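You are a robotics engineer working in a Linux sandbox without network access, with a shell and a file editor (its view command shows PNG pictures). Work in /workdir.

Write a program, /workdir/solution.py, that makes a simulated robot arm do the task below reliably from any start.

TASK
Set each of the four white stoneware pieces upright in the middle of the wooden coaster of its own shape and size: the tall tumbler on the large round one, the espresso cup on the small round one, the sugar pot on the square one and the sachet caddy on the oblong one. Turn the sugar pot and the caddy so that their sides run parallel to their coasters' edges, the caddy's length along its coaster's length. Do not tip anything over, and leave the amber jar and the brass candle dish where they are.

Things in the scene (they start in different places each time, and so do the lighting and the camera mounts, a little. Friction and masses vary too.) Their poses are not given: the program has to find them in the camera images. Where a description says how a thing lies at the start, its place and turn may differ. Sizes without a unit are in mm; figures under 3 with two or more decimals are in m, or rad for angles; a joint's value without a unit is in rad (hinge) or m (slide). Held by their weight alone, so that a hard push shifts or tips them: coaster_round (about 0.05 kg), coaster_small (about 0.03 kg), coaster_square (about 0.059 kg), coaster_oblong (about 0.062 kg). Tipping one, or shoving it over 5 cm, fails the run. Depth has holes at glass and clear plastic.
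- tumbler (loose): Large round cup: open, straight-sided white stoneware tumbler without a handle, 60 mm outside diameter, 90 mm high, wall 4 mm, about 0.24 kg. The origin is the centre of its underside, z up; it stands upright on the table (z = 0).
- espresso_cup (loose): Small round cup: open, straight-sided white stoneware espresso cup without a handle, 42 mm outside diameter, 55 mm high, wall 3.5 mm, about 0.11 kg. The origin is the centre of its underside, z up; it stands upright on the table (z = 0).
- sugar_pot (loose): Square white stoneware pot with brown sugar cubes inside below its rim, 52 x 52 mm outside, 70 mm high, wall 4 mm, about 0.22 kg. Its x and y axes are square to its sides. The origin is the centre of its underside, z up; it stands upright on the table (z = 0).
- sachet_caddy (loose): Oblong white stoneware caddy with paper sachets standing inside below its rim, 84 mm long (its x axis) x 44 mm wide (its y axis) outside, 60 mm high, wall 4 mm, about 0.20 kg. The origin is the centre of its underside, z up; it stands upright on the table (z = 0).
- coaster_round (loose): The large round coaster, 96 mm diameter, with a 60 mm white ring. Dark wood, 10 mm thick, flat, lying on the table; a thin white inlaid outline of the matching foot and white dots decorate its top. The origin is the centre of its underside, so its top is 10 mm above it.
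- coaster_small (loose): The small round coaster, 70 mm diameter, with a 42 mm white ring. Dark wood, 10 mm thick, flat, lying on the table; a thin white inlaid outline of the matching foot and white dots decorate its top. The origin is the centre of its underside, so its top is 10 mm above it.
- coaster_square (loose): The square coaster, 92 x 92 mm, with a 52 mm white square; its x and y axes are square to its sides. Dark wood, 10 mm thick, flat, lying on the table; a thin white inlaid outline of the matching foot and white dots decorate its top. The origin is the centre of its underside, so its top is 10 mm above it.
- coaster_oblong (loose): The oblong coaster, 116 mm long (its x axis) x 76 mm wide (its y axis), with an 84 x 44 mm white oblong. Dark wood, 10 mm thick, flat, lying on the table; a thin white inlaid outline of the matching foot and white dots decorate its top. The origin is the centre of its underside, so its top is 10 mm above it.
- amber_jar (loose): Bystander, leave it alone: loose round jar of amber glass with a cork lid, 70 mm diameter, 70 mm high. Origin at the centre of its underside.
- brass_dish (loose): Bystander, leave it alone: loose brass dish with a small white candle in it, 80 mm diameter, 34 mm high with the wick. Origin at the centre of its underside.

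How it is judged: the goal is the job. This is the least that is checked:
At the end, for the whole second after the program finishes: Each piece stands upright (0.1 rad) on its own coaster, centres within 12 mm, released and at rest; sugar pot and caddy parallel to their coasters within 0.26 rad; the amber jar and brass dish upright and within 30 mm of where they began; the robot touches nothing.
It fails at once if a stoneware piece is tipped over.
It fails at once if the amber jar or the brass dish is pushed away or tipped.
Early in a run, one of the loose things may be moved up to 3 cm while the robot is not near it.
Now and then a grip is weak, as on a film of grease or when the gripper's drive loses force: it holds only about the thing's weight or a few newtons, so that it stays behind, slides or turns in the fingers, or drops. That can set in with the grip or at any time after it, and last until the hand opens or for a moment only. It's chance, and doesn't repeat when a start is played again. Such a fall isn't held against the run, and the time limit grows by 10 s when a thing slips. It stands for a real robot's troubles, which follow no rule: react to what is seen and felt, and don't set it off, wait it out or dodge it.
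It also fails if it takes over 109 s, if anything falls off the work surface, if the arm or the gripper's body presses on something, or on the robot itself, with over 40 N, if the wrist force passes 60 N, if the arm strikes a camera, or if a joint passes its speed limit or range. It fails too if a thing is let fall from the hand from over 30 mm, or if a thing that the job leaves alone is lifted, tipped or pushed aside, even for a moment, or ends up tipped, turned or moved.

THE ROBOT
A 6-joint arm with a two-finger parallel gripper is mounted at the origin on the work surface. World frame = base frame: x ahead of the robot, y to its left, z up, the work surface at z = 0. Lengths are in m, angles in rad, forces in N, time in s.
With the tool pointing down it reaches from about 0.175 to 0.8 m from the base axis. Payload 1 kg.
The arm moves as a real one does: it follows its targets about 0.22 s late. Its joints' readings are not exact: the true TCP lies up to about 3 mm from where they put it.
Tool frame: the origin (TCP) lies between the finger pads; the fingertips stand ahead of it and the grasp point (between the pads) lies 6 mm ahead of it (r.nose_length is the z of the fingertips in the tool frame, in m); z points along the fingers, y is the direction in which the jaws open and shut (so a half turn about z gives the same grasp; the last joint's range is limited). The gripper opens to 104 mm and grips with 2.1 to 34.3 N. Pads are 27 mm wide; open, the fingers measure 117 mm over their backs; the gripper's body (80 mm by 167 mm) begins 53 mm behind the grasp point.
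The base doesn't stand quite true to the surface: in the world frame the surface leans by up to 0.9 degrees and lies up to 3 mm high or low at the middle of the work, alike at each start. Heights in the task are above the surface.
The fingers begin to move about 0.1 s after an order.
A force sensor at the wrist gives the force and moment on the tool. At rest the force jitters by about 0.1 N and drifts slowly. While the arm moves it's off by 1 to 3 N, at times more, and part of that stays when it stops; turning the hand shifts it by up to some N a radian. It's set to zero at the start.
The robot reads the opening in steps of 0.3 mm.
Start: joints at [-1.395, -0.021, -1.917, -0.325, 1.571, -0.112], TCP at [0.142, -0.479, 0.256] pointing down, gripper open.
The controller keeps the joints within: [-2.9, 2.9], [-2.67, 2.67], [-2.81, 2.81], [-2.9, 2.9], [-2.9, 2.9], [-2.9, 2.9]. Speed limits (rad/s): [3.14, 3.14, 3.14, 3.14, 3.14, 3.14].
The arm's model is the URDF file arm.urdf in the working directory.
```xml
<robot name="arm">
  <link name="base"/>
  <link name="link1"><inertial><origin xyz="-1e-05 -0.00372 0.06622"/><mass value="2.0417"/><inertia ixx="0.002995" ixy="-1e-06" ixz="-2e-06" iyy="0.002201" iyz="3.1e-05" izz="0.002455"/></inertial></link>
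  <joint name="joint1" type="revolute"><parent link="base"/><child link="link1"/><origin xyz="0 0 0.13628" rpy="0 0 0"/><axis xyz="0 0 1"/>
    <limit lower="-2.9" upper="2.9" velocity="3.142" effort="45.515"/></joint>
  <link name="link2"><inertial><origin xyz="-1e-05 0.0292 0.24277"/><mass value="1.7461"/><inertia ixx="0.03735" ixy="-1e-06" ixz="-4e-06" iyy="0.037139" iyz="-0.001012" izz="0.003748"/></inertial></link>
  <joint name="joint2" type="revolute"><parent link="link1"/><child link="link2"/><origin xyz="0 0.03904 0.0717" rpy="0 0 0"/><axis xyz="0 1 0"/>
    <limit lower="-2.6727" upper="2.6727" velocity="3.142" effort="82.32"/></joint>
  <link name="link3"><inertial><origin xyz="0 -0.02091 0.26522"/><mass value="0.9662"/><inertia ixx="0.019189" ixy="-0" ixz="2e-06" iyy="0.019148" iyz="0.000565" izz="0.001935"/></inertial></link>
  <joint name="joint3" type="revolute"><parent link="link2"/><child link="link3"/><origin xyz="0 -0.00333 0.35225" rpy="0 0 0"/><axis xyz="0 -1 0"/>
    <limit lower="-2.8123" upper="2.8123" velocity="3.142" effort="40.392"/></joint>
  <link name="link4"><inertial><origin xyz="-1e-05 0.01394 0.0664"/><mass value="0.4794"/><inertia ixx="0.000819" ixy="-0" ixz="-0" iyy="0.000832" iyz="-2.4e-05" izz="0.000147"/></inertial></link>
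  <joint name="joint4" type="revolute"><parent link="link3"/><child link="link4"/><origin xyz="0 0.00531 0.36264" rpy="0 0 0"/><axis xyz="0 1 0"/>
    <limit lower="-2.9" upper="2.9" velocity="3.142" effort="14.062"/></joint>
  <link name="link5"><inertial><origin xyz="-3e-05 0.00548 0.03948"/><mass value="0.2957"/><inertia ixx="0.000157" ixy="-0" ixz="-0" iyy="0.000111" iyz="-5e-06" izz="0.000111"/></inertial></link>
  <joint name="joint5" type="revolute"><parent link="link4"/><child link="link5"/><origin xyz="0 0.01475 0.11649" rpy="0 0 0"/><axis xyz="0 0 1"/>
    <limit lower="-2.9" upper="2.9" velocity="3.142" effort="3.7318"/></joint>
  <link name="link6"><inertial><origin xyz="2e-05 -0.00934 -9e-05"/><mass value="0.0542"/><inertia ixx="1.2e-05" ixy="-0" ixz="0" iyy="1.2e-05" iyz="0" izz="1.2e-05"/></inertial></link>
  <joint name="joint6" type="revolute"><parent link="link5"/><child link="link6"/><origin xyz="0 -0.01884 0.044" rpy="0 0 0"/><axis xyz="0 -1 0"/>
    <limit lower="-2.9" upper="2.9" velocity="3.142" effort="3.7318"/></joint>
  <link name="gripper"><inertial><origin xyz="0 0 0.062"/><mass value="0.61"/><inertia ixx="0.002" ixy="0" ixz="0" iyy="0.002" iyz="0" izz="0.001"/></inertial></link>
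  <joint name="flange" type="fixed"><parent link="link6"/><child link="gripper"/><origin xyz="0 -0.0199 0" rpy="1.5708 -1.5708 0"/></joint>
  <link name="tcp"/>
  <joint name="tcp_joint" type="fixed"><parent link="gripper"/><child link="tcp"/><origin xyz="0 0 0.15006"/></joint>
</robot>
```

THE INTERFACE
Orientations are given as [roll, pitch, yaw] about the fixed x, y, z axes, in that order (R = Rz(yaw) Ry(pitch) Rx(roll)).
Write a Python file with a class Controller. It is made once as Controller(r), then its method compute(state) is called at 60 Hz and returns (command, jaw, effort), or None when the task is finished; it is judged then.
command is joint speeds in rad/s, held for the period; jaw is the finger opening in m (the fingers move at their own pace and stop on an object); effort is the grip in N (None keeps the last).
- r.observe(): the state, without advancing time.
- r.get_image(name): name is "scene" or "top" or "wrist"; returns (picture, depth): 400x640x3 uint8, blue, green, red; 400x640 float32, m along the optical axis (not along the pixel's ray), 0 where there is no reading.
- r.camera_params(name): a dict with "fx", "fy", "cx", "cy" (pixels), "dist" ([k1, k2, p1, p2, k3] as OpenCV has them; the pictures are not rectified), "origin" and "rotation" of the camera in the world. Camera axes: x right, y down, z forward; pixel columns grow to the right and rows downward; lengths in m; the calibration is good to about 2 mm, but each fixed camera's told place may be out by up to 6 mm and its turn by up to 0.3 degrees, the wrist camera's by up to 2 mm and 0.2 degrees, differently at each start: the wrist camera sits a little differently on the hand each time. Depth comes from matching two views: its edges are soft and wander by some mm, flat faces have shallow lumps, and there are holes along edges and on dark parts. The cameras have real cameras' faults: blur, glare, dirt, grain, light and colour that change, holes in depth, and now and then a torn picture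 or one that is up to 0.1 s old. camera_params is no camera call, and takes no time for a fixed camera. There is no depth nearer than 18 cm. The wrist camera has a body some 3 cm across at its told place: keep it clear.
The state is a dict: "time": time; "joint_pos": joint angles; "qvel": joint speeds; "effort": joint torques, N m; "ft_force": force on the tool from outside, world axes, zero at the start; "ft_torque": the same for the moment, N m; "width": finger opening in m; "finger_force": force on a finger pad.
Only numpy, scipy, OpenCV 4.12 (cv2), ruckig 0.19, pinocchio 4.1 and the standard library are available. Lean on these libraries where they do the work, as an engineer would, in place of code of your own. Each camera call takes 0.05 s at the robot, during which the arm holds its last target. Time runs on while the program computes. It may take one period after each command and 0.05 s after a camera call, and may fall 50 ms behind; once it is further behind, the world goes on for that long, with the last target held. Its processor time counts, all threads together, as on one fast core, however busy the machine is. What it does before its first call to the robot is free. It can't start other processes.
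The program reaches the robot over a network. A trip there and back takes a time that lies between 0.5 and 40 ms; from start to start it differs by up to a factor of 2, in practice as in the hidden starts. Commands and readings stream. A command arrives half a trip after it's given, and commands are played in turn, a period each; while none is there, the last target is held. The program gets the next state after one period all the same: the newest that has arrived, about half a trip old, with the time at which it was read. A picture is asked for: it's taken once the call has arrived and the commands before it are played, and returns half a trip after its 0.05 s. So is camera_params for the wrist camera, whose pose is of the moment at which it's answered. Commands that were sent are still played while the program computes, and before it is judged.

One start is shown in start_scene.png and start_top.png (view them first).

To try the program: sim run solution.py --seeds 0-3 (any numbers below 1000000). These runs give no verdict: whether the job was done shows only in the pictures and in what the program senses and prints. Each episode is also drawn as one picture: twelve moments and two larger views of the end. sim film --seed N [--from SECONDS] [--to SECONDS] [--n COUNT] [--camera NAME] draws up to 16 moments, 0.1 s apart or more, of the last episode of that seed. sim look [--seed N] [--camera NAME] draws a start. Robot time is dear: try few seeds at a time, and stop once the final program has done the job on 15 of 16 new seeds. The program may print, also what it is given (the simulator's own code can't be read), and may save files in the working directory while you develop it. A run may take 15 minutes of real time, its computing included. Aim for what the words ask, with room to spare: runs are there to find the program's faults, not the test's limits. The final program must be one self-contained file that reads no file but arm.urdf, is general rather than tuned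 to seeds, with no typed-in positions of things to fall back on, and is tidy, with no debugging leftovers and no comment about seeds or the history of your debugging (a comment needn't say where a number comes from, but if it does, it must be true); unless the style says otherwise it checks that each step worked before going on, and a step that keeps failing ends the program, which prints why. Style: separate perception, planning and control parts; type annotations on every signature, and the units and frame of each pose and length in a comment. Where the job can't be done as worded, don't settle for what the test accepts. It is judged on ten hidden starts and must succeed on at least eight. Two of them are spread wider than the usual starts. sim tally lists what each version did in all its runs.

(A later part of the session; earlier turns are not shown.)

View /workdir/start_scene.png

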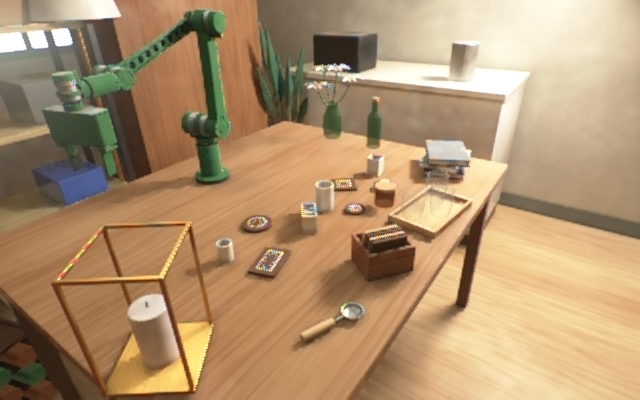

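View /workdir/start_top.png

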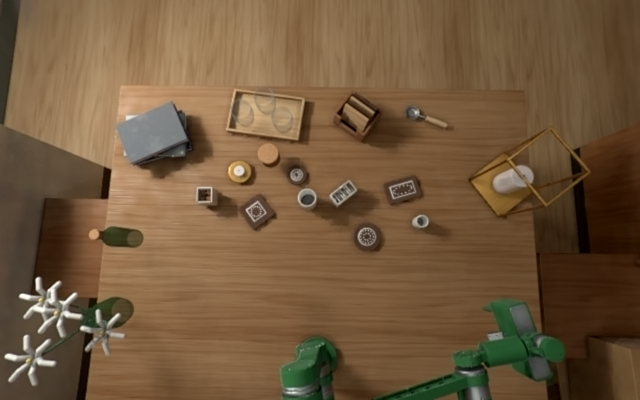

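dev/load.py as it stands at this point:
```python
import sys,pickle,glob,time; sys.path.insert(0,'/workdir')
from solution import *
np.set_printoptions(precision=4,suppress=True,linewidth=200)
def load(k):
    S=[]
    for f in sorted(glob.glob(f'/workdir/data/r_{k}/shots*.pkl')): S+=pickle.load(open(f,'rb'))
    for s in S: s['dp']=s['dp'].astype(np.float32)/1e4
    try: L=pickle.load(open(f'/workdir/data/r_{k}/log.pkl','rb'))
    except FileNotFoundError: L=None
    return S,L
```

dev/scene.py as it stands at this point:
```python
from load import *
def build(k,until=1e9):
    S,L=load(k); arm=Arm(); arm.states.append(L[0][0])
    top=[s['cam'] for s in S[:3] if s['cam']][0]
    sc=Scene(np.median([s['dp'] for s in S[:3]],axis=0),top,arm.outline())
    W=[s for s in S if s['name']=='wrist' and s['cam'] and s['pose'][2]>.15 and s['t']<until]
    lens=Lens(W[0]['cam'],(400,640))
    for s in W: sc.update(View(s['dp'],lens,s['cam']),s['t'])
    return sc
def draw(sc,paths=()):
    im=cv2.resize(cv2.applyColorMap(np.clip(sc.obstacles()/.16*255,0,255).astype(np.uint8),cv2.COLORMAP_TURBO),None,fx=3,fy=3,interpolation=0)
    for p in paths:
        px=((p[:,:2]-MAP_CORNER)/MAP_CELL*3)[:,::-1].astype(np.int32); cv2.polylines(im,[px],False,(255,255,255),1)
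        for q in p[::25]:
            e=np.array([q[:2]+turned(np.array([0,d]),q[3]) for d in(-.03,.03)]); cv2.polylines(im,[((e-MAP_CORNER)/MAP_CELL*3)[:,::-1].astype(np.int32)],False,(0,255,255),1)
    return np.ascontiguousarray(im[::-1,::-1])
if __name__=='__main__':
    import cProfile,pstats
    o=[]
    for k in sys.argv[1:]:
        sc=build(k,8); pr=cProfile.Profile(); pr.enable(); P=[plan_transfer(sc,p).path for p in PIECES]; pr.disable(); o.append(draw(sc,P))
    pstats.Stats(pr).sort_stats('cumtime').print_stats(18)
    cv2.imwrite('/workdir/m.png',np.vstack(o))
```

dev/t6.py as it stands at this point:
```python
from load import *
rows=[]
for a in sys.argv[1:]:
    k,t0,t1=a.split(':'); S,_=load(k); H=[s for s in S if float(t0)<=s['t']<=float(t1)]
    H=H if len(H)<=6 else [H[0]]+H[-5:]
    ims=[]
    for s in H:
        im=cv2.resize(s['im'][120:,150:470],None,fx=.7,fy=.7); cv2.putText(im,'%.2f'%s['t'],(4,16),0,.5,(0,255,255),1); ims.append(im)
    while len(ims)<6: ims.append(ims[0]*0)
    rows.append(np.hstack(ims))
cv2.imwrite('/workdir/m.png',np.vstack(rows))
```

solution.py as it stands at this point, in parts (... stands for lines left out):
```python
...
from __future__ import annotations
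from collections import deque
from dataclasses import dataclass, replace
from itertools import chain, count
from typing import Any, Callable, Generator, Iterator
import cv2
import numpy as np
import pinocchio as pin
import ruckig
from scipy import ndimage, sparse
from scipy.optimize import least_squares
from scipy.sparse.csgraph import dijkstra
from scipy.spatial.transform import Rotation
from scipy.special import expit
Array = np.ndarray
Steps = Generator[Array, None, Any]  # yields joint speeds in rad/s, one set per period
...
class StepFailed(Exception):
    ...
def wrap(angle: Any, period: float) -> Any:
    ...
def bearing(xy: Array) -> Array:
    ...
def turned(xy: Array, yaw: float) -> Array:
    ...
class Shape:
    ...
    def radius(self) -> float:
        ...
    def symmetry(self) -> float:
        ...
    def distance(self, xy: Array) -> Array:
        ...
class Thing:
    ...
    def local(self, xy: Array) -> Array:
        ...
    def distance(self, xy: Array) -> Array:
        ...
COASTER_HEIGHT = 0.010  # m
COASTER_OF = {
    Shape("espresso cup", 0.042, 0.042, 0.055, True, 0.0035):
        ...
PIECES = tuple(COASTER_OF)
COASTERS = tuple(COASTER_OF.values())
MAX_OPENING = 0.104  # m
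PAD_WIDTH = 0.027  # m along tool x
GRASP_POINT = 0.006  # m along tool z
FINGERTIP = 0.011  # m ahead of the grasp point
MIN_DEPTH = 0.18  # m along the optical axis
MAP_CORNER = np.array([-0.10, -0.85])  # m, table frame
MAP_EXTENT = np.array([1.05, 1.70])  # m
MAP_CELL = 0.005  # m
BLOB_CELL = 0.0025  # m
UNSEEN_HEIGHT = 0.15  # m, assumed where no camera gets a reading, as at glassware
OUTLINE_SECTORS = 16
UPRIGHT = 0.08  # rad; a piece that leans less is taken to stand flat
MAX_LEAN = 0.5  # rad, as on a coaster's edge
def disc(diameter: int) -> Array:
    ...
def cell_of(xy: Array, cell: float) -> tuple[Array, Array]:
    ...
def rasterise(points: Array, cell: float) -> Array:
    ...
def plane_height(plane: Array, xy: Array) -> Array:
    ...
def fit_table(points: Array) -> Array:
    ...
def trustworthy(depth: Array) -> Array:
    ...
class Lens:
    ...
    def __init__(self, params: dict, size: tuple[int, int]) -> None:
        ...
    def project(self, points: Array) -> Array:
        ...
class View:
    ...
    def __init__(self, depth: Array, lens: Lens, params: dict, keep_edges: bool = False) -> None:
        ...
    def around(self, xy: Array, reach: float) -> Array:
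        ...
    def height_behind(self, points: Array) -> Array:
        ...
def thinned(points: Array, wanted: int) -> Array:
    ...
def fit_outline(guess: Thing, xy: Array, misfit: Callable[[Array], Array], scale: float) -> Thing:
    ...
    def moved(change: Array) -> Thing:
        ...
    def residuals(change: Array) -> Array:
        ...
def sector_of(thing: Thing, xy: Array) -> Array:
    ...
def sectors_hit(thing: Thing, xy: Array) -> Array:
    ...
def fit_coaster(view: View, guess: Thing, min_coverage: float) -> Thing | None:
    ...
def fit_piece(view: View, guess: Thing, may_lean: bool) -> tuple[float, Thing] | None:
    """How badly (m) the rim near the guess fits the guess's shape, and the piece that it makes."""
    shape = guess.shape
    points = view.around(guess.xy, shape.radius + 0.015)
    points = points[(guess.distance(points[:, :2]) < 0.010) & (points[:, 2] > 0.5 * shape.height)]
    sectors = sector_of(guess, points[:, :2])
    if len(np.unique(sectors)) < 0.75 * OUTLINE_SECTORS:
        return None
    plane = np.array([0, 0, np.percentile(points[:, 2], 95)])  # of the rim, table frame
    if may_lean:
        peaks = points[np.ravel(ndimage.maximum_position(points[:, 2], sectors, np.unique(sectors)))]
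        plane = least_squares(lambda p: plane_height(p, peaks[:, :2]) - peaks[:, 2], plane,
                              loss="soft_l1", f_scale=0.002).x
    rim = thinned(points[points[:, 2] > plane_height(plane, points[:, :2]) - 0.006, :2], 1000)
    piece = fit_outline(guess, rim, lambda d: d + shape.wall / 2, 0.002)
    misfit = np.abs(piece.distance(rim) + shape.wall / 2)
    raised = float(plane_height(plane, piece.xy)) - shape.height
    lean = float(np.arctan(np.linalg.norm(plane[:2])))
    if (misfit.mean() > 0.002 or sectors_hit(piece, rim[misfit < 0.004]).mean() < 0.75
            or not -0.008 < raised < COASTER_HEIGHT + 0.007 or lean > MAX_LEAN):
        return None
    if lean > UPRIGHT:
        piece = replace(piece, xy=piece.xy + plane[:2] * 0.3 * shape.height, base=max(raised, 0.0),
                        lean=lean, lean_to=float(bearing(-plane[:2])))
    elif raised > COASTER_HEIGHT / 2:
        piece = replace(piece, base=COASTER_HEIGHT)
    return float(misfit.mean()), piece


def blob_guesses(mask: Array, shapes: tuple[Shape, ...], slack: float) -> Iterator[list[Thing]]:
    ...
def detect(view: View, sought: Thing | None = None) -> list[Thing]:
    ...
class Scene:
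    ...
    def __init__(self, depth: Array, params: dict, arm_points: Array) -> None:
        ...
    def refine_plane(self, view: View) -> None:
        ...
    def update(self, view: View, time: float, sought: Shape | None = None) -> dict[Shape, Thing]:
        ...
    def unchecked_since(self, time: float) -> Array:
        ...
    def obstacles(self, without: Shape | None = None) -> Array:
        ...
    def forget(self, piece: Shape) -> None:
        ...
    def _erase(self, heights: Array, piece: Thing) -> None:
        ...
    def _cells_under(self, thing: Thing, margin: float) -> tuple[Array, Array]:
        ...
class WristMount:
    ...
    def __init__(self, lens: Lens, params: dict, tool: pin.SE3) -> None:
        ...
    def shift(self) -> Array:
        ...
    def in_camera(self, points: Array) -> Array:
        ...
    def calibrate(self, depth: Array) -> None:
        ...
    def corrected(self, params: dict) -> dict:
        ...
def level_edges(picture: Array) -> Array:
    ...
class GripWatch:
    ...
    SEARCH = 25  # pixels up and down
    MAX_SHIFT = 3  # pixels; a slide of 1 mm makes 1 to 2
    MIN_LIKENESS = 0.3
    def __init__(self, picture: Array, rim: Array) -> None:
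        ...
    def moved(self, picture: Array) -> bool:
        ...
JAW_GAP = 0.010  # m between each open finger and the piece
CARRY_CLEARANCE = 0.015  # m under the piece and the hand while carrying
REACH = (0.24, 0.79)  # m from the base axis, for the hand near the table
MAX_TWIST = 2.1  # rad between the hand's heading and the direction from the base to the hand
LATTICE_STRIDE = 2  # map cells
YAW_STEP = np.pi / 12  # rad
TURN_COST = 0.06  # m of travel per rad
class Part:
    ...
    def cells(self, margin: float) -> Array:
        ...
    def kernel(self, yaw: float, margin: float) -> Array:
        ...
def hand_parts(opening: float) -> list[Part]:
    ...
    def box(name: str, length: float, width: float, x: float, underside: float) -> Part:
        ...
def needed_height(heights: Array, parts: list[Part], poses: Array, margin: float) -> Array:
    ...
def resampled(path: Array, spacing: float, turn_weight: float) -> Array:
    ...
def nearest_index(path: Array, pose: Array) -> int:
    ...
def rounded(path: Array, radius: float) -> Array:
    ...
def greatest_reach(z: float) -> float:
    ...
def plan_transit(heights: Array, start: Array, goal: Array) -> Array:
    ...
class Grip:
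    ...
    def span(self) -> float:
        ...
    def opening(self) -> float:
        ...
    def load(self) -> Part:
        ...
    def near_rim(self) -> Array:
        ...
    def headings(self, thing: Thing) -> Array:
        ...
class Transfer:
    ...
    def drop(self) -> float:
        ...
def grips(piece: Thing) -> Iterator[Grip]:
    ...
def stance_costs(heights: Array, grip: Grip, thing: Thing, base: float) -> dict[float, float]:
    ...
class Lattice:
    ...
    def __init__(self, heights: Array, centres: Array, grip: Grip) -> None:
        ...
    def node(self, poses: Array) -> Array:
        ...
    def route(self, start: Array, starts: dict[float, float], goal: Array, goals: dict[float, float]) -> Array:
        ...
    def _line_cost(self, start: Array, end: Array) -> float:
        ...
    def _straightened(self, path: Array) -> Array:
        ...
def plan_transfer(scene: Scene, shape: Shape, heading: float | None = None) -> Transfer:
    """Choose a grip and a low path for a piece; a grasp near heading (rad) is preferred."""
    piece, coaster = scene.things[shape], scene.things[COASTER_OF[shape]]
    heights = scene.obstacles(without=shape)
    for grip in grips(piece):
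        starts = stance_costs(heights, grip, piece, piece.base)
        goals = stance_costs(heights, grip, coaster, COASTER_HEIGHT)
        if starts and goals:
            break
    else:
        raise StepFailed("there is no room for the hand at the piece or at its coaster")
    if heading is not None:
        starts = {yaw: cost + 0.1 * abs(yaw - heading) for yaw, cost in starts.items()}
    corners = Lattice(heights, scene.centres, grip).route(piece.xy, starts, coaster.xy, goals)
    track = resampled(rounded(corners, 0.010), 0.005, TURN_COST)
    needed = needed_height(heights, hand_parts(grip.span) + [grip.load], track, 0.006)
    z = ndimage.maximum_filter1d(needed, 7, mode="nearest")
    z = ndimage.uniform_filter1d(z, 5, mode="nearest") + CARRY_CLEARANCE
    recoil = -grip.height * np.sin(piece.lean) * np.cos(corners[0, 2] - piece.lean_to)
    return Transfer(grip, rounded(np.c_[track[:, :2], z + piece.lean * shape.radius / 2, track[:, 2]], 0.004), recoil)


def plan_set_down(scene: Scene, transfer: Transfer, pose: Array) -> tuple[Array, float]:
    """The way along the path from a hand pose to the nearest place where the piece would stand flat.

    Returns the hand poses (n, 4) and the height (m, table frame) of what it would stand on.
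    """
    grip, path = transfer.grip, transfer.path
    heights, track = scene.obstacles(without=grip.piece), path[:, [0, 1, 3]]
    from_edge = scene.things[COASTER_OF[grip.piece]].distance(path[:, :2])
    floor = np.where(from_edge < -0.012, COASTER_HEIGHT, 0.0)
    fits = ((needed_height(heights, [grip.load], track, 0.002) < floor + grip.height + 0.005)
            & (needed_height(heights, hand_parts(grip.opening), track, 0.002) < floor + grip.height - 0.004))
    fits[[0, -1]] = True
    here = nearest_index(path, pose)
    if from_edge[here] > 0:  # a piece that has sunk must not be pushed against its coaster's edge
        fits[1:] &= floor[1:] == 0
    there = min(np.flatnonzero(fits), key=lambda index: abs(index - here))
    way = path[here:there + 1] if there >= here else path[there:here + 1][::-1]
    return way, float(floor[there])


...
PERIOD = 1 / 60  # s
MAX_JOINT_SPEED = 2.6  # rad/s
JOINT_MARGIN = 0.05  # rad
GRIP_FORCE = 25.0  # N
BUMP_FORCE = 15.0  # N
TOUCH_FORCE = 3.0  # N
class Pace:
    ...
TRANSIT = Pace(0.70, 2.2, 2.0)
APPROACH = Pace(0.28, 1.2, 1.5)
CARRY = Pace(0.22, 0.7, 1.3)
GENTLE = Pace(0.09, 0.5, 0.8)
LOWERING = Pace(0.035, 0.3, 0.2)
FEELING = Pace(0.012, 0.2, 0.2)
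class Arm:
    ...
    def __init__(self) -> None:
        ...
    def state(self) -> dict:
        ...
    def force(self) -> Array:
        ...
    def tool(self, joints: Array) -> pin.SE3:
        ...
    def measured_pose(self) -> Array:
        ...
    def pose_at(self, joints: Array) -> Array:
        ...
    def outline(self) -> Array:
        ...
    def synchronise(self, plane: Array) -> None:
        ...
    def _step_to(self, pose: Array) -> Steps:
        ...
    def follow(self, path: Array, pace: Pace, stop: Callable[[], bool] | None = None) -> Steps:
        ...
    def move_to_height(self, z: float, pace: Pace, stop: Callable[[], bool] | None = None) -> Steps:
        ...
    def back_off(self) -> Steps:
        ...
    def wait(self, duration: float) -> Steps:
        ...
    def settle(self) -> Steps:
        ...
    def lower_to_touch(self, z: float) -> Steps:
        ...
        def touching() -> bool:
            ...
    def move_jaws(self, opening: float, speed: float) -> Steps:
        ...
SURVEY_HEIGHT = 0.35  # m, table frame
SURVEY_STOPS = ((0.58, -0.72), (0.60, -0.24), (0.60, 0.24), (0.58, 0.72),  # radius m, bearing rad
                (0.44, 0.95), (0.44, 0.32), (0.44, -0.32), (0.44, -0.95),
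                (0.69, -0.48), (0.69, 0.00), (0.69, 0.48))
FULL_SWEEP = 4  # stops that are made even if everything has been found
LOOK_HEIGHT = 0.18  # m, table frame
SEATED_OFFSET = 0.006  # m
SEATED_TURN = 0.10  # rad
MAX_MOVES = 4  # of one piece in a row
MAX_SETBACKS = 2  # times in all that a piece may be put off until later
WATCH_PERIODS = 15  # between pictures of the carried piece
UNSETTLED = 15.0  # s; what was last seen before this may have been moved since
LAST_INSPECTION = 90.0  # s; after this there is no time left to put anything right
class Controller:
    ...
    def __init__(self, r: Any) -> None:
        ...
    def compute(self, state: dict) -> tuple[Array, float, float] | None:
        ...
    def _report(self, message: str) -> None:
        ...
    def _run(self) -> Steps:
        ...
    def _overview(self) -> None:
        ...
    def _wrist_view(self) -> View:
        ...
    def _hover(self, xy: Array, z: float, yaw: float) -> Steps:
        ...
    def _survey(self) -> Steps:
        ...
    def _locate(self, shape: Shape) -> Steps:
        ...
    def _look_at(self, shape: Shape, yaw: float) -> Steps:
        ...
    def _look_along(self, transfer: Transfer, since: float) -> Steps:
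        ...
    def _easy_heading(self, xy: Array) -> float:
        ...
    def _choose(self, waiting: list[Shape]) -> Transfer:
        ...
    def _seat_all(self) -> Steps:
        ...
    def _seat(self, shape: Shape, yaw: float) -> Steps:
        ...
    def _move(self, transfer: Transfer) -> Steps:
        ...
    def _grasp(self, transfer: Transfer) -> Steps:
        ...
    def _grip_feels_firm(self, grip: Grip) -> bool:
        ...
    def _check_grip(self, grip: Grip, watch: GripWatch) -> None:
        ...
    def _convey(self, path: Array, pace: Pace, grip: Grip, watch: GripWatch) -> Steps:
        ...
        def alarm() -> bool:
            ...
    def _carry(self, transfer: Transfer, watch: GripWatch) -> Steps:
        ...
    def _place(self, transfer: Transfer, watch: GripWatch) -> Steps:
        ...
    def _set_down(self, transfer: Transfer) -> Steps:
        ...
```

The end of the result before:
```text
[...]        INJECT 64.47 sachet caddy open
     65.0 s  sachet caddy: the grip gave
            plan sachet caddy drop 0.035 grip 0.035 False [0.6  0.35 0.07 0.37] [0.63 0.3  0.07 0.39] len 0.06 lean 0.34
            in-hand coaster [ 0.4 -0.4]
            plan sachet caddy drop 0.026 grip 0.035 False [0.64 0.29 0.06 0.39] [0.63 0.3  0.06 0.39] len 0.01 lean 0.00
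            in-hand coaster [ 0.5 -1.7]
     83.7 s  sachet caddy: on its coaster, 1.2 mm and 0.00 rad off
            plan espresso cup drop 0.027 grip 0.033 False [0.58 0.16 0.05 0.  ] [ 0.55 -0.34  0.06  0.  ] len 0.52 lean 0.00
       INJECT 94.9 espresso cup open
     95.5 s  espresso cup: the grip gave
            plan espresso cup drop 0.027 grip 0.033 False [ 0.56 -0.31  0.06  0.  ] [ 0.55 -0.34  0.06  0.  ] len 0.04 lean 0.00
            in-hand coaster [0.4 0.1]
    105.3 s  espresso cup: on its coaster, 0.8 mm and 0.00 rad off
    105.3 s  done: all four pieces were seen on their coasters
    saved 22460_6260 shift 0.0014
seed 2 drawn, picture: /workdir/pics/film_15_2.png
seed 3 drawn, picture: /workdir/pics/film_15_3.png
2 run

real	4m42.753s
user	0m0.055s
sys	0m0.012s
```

```bash
cd /workdir; export OMP_NUM_THREADS=1; cat > dev/t8.py <<'EOF'
from load import *
import solution as so, inspect
S,L=load('22459_2161'); W=[s for s in S if s['cam'] and 92<s['t']<99]; lens=Lens(W[0]['cam'],(400,640))
src=inspect.getsource(so.fit_piece).replace("    if (misfit.mean()","    if shape==PIECES[0]: print('   ',may_lean,round(misfit.mean(),4),sectors_hit(piece, rim[misfit < 0.004]).mean(),round(raised,4),round(lean,2))\n    if (misfit.mean()")
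exec(src,so.__dict__)
for s in W[::2]:
    v=View(s['dp'],lens,s['cam']); print(s['t'],s['pose']); print([t.shape.name for t in detect(v,Thing(PIECES[0],s['pose'][:2],0))])
s=W[0]; v=View(s['dp'],lens,s['cam']); h=cv2.applyColorMap(np.clip(np.nan_to_num(v.heights)/.08*255,0,255).astype(np.uint8),cv2.COLORMAP_TURBO)
cv2.imwrite('/workdir/m.png',np.hstack([s['im'],h]))
EOF
python3 dev/t8.py
```

View /workdir/m.png

```text
93.0417 [0.5881 0.0219 0.18   0.    ]
    False 0.0015 0.3125 0.0112 0.0
['small round coaster']
93.4083 [0.5881 0.0219 0.18   0.    ]
    False 0.0019 0.375 0.0107 0.0
['small round coaster']
94.575 [0.5881 0.0219 0.21   0.    ]
    False 0.0026 0.6875 0.0141 0.0
    False 0.0038 0.625 0.0239 0.0
['small round coaster']
94.9417 [0.5881 0.0219 0.21   0.    ]
    False 0.0025 0.6875 0.0141 0.0
    False 0.0037 0.625 0.0241 0.0
['small round coaster']
96.425 [0.5881 0.0219 0.35   0.    ]
    False 0.0073 0.5 0.023 0.0
['sugar pot', 'small round coaster']
96.75 [0.5881 0.0219 0.35   0.    ]
    False 0.0074 0.625 0.0234 0.0
['sugar pot', 'small round coaster']
98.3 [0.5881 0.0219 0.18   0.    ]
    False 0.0018 0.375 0.0116 0.0
['small round coaster']
98.6417 [0.5881 0.0219 0.18   0.    ]
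    False 0.0017 0.375 0.0107 0.0
['small round coaster']
```

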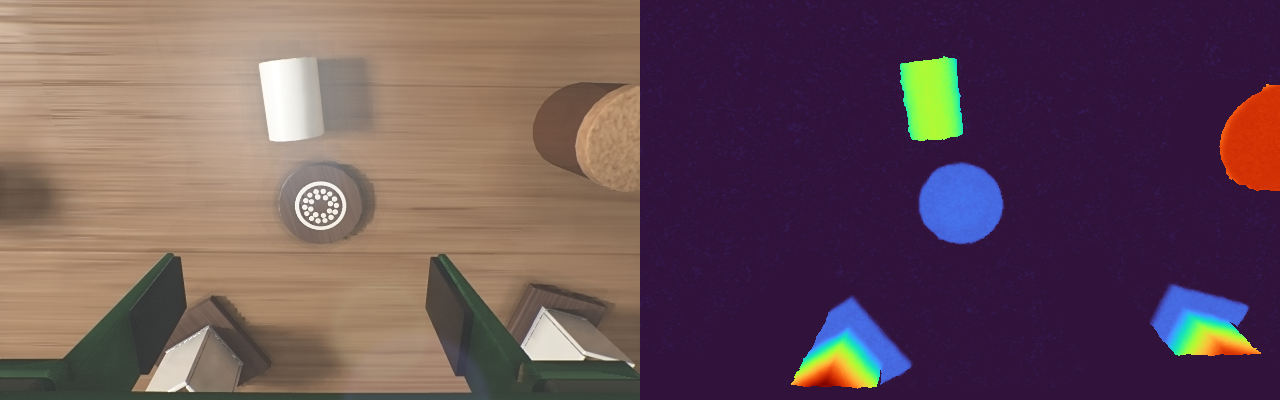

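```bash
cd /workdir; export OMP_NUM_THREADS=1; python3 - <<'EOF'
s=open('solution.py').read()
def rep(a,b):
    global s
    assert s.count(a)>=1,a
    s=s.replace(a,b)
a=s.index("    needed = needed_height(heights, hand_parts(grip.span) + [grip.load], track, 0.006)"); b=s.index("def plan_set_down")
s=s[:a]+'''    lift = needed_height(heights, hand_parts(grip.span) + [grip.load], track, 0.006) - grip.height
    lift = np.maximum(lift + np.where(lift < 1.5 * COASTER_HEIGHT, COASTER_CLEARANCE, CARRY_CLEARANCE), CARRY_CLEARANCE)
    lift = ndimage.uniform_filter1d(ndimage.maximum_filter1d(lift, 7, mode="nearest"), 5, mode="nearest")
    z = grip.height + lift + piece.lean * shape.radius / 2
    recoil = -grip.height * np.sin(piece.lean) * np.cos(corners[0, 2] - piece.lean_to)
    return Transfer(grip, rounded(np.c_[track[:, :2], z, track[:, 2]], 0.004), recoil)


'''+s[b:]
rep("REACH = (","COASTER_CLEARANCE = 0.008  # m; less, because a fall on a coaster's edge could tip the piece\nREACH = (")
open('solution.py','w').write(s)
EOF
cat > dev/stress.py <<'EOF'
from scene import *
import copy,collections
base=build('7690_3529',8)
zone=(np.linalg.norm(base.centres,axis=-1)<.72)&(abs(base.centres[...,1])<.5)&(base.centres[...,0]<.7)
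base.heights[zone]=0
static=base.things; base.things={}; H0=base.obstacles()
JAR=Shape('jar',.07,.07,.07,True); DISH=Shape('dish',.08,.08,.03,True)
rng=np.random.default_rng(int(sys.argv[1])); GAP=float(sys.argv[2]); R0,R1,A=map(float,sys.argv[3:6])
arm=Arm(); stats=collections.Counter(); tot=[]; worst=[]
def run(g):
    n=0;m=0
    for v in g: n+=1; m=max(m,abs(v).max())
    return n/60
for it in range(int(sys.argv[6])):
    sc=copy.deepcopy(base); T=[]
    for sh in PIECES+COASTERS+(JAR,DISH):
        while True:
            t=Thing(sh,turned(np.array([rng.uniform(R0,R1),0]),rng.uniform(-A,A)),rng.uniform(-3,3))
            if all(np.linalg.norm(t.xy-o.xy)>sh.radius+o.shape.radius+GAP for o in T) and H0[sc._cells_under(t,.02)].max()==0: break
        T.append(t); sc.heights[sc._cells_under(t,.003)]=sh.height+.002
    sc.things={t.shape:t for t in T[:8]}
    c=Controller(None); c.scene=sc; arm=c.arm; q=np.array([-1.395,-0.021,-1.917,-0.325,1.571,-0.112])
    arm.states.append(dict(joint_pos=q,ft_force=np.zeros(3))); arm.synchronise(sc.plane)
    w=list(PIECES); tt=0
    try:
        for r,a in SURVEY_STOPS[:4 if it else 11]: run(arm.follow(plan_transit(sc.obstacles(),arm.pose,np.r_[turned(np.array([r,0]),a),.35,a]),TRANSIT))
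        while w:
            tr=c._choose(w); sh=tr.grip.piece; w.remove(sh); co=sc.things[COASTER_OF[sh]]
            for p in (tr.path[-1],tr.path[0]): tt+=run(arm.follow(plan_transit(sc.obstacles(),arm.pose,np.r_[p[:2],.18,p[3]]),TRANSIT))
            run(arm.move_to_height(tr.grip.height,APPROACH)); tt+=run(arm.follow(tr.path,CARRY))*1.27; run(arm.move_to_height(.18,APPROACH))
            H=sc.obstacles(sh); cl=(tr.path[:,2]-needed_height(H,hand_parts(tr.grip.span)+[tr.grip.load],tr.path[:,[0,1,3]],0.002)).min(); worst.append(cl)
            stats['high' if tr.drop>.035 else 'low']+=1; stats['shallow']+=tr.grip.height>sh.height-.012; stats['cross']+=tr.grip.crosswise; stats['narrow']+=tr.grip.gap<.009
            stats['overcoaster']+=any((sc.things[k].distance(tr.path[:,:2])<sh.width/2).any() for k in COASTERS if k!=co.shape)
            sc.forget(sh); sc.things[sh]=Thing(sh,co.xy,co.yaw,.01)
        stats['ok']+=1; tot.append(tt)
    except StepFailed as e: stats[str(e)]+=1
print(sys.argv[2:6],dict(stats),'travel time',np.percentile(tot,[50,100]).round(1),'min clearance',np.min(worst).round(4))
EOF
python3 - <<'EOF'
import sys; sys.path.insert(0,'/workdir/dev')
from scene import *
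for k in ['7687_2161','7688_6260','28894_2916','28900_9753','28899_346','28904_2363','16678_2191','19440_8635']:
    T=list(build(k,8).things.values())
    print(k,'min circle gap %.3f'%min(np.linalg.norm(a.xy-b.xy)-a.shape.radius-b.shape.radius for a in T for b in T if a is not b),'r',np.percentile([np.linalg.norm(t.xy) for t in T],[0,100]).round(2),'az',np.percentile([bearing(t.xy) for t in T],[0,100]).round(2))
EOF
cd dev; (python3 stress.py 1 0.02 0.42 0.72 0.85 30 & python3 stress.py 2 0.02 0.32 0.78 1.15 30 & python3 stress.py 3 0.008 0.42 0.66 0.6 30 & python3 stress.py 4 0.02 0.28 0.5 1.3 30; wait)
```

```text
7687_2161 min circle gap 0.010 r [0.43 0.7 ] az [-0.51  0.56]
7688_6260 min circle gap 0.030 r [0.45 0.7 ] az [-0.79  0.63]
28894_2916 min circle gap 0.043 r [0.46 0.68] az [-0.56  0.69]
28900_9753 min circle gap 0.030 r [0.43 0.71] az [-0.68  0.56]
28899_346 min circle gap 0.015 r [0.5  0.69] az [-0.77  0.77]
28904_2363 min circle gap 0.016 r [0.42 0.68] az [-0.8   0.24]
16678_2191 min circle gap 0.025 r [0.47 0.69] az [-0.66  0.71]
19440_8635 min circle gap 0.021 r [0.43 0.69] az [-0.71  0.53]
Error:   File arm.urdf does not exist
         at line 58 in /project/urdfdom/urdf_parser/src/model.cpp
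Traceback (most recent call last):
  File "/workdir/dev/stress.py", line 3, in <module>
    base=build('7690_3529',8)
  File "/workdir/dev/scene.py", line 3, in build
    S,L=load(k); arm=Arm(); arm.states.append(L[0][0])
                     ~~~^^
  File "/workdir/solution.py", line 828, in __init__
    self.model = pin.buildModelFromUrdf("arm.urdf")
                 ~~~~~~~~~~~~~~~~~~~~~~^^^^^^^^^^^^
ValueError: The file arm.urdf does not contain a valid URDF model.
Error:   File arm.urdf does not exist
         at line 58 in /project/urdfdom/urdf_parser/src/model.cpp
Traceback (most recent call last):
  File "/workdir/dev/stress.py", line 3, in <module>
    base=build('7690_3529',8)
  File "/workdir/dev/scene.py", line 3, in build
    S,L=load(k); arm=Arm(); arm.states.append(L[0][0])
                     ~~~^^
  File "/workdir/solution.py", line 828, in __init__
    self.model = pin.buildModelFromUrdf("arm.urdf")
                 ~~~~~~~~~~~~~~~~~~~~~~^^^^^^^^^^^^
ValueError: The file arm.urdf does not contain a valid URDF model.
Error:   File arm.urdf does not exist
         at line 58 in /project/urdfdom/urdf_parser/src/model.cpp
Traceback (most recent call last):
  File "/workdir/dev/stress.py", line 3, in <module>
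    base=build('7690_3529',8)
  File "/workdir/dev/scene.py", line 3, in build
    S,L=load(k); arm=Arm(); arm.states.append(L[0][0])
                     ~~~^^
  File "/workdir/solution.py", line 828, in __init__
    self.model = pin.buildModelFromUrdf("arm.urdf")
                 ~~~~~~~~~~~~~~~~~~~~~~^^^^^^^^^^^^
ValueError: The file arm.urdf does not contain a valid URDF model.
Error:   File arm.urdf does not exist
         at line 58 in /project/urdfdom/urdf_parser/src/model.cpp
Traceback (most recent call last):
  File "/workdir/dev/stress.py", line 3, in <module>
    base=build('7690_3529',8)
  File "/workdir/dev/scene.py", line 3, in build
    S,L=load(k); arm=Arm(); arm.states.append(L[0][0])
                     ~~~^^
  File "/workdir/solution.py", line 828, in __init__
    self.model = pin.buildModelFromUrdf("arm.urdf")
                 ~~~~~~~~~~~~~~~~~~~~~~^^^^^^^^^^^^
ValueError: The file arm.urdf does not contain a valid URDF model.
```

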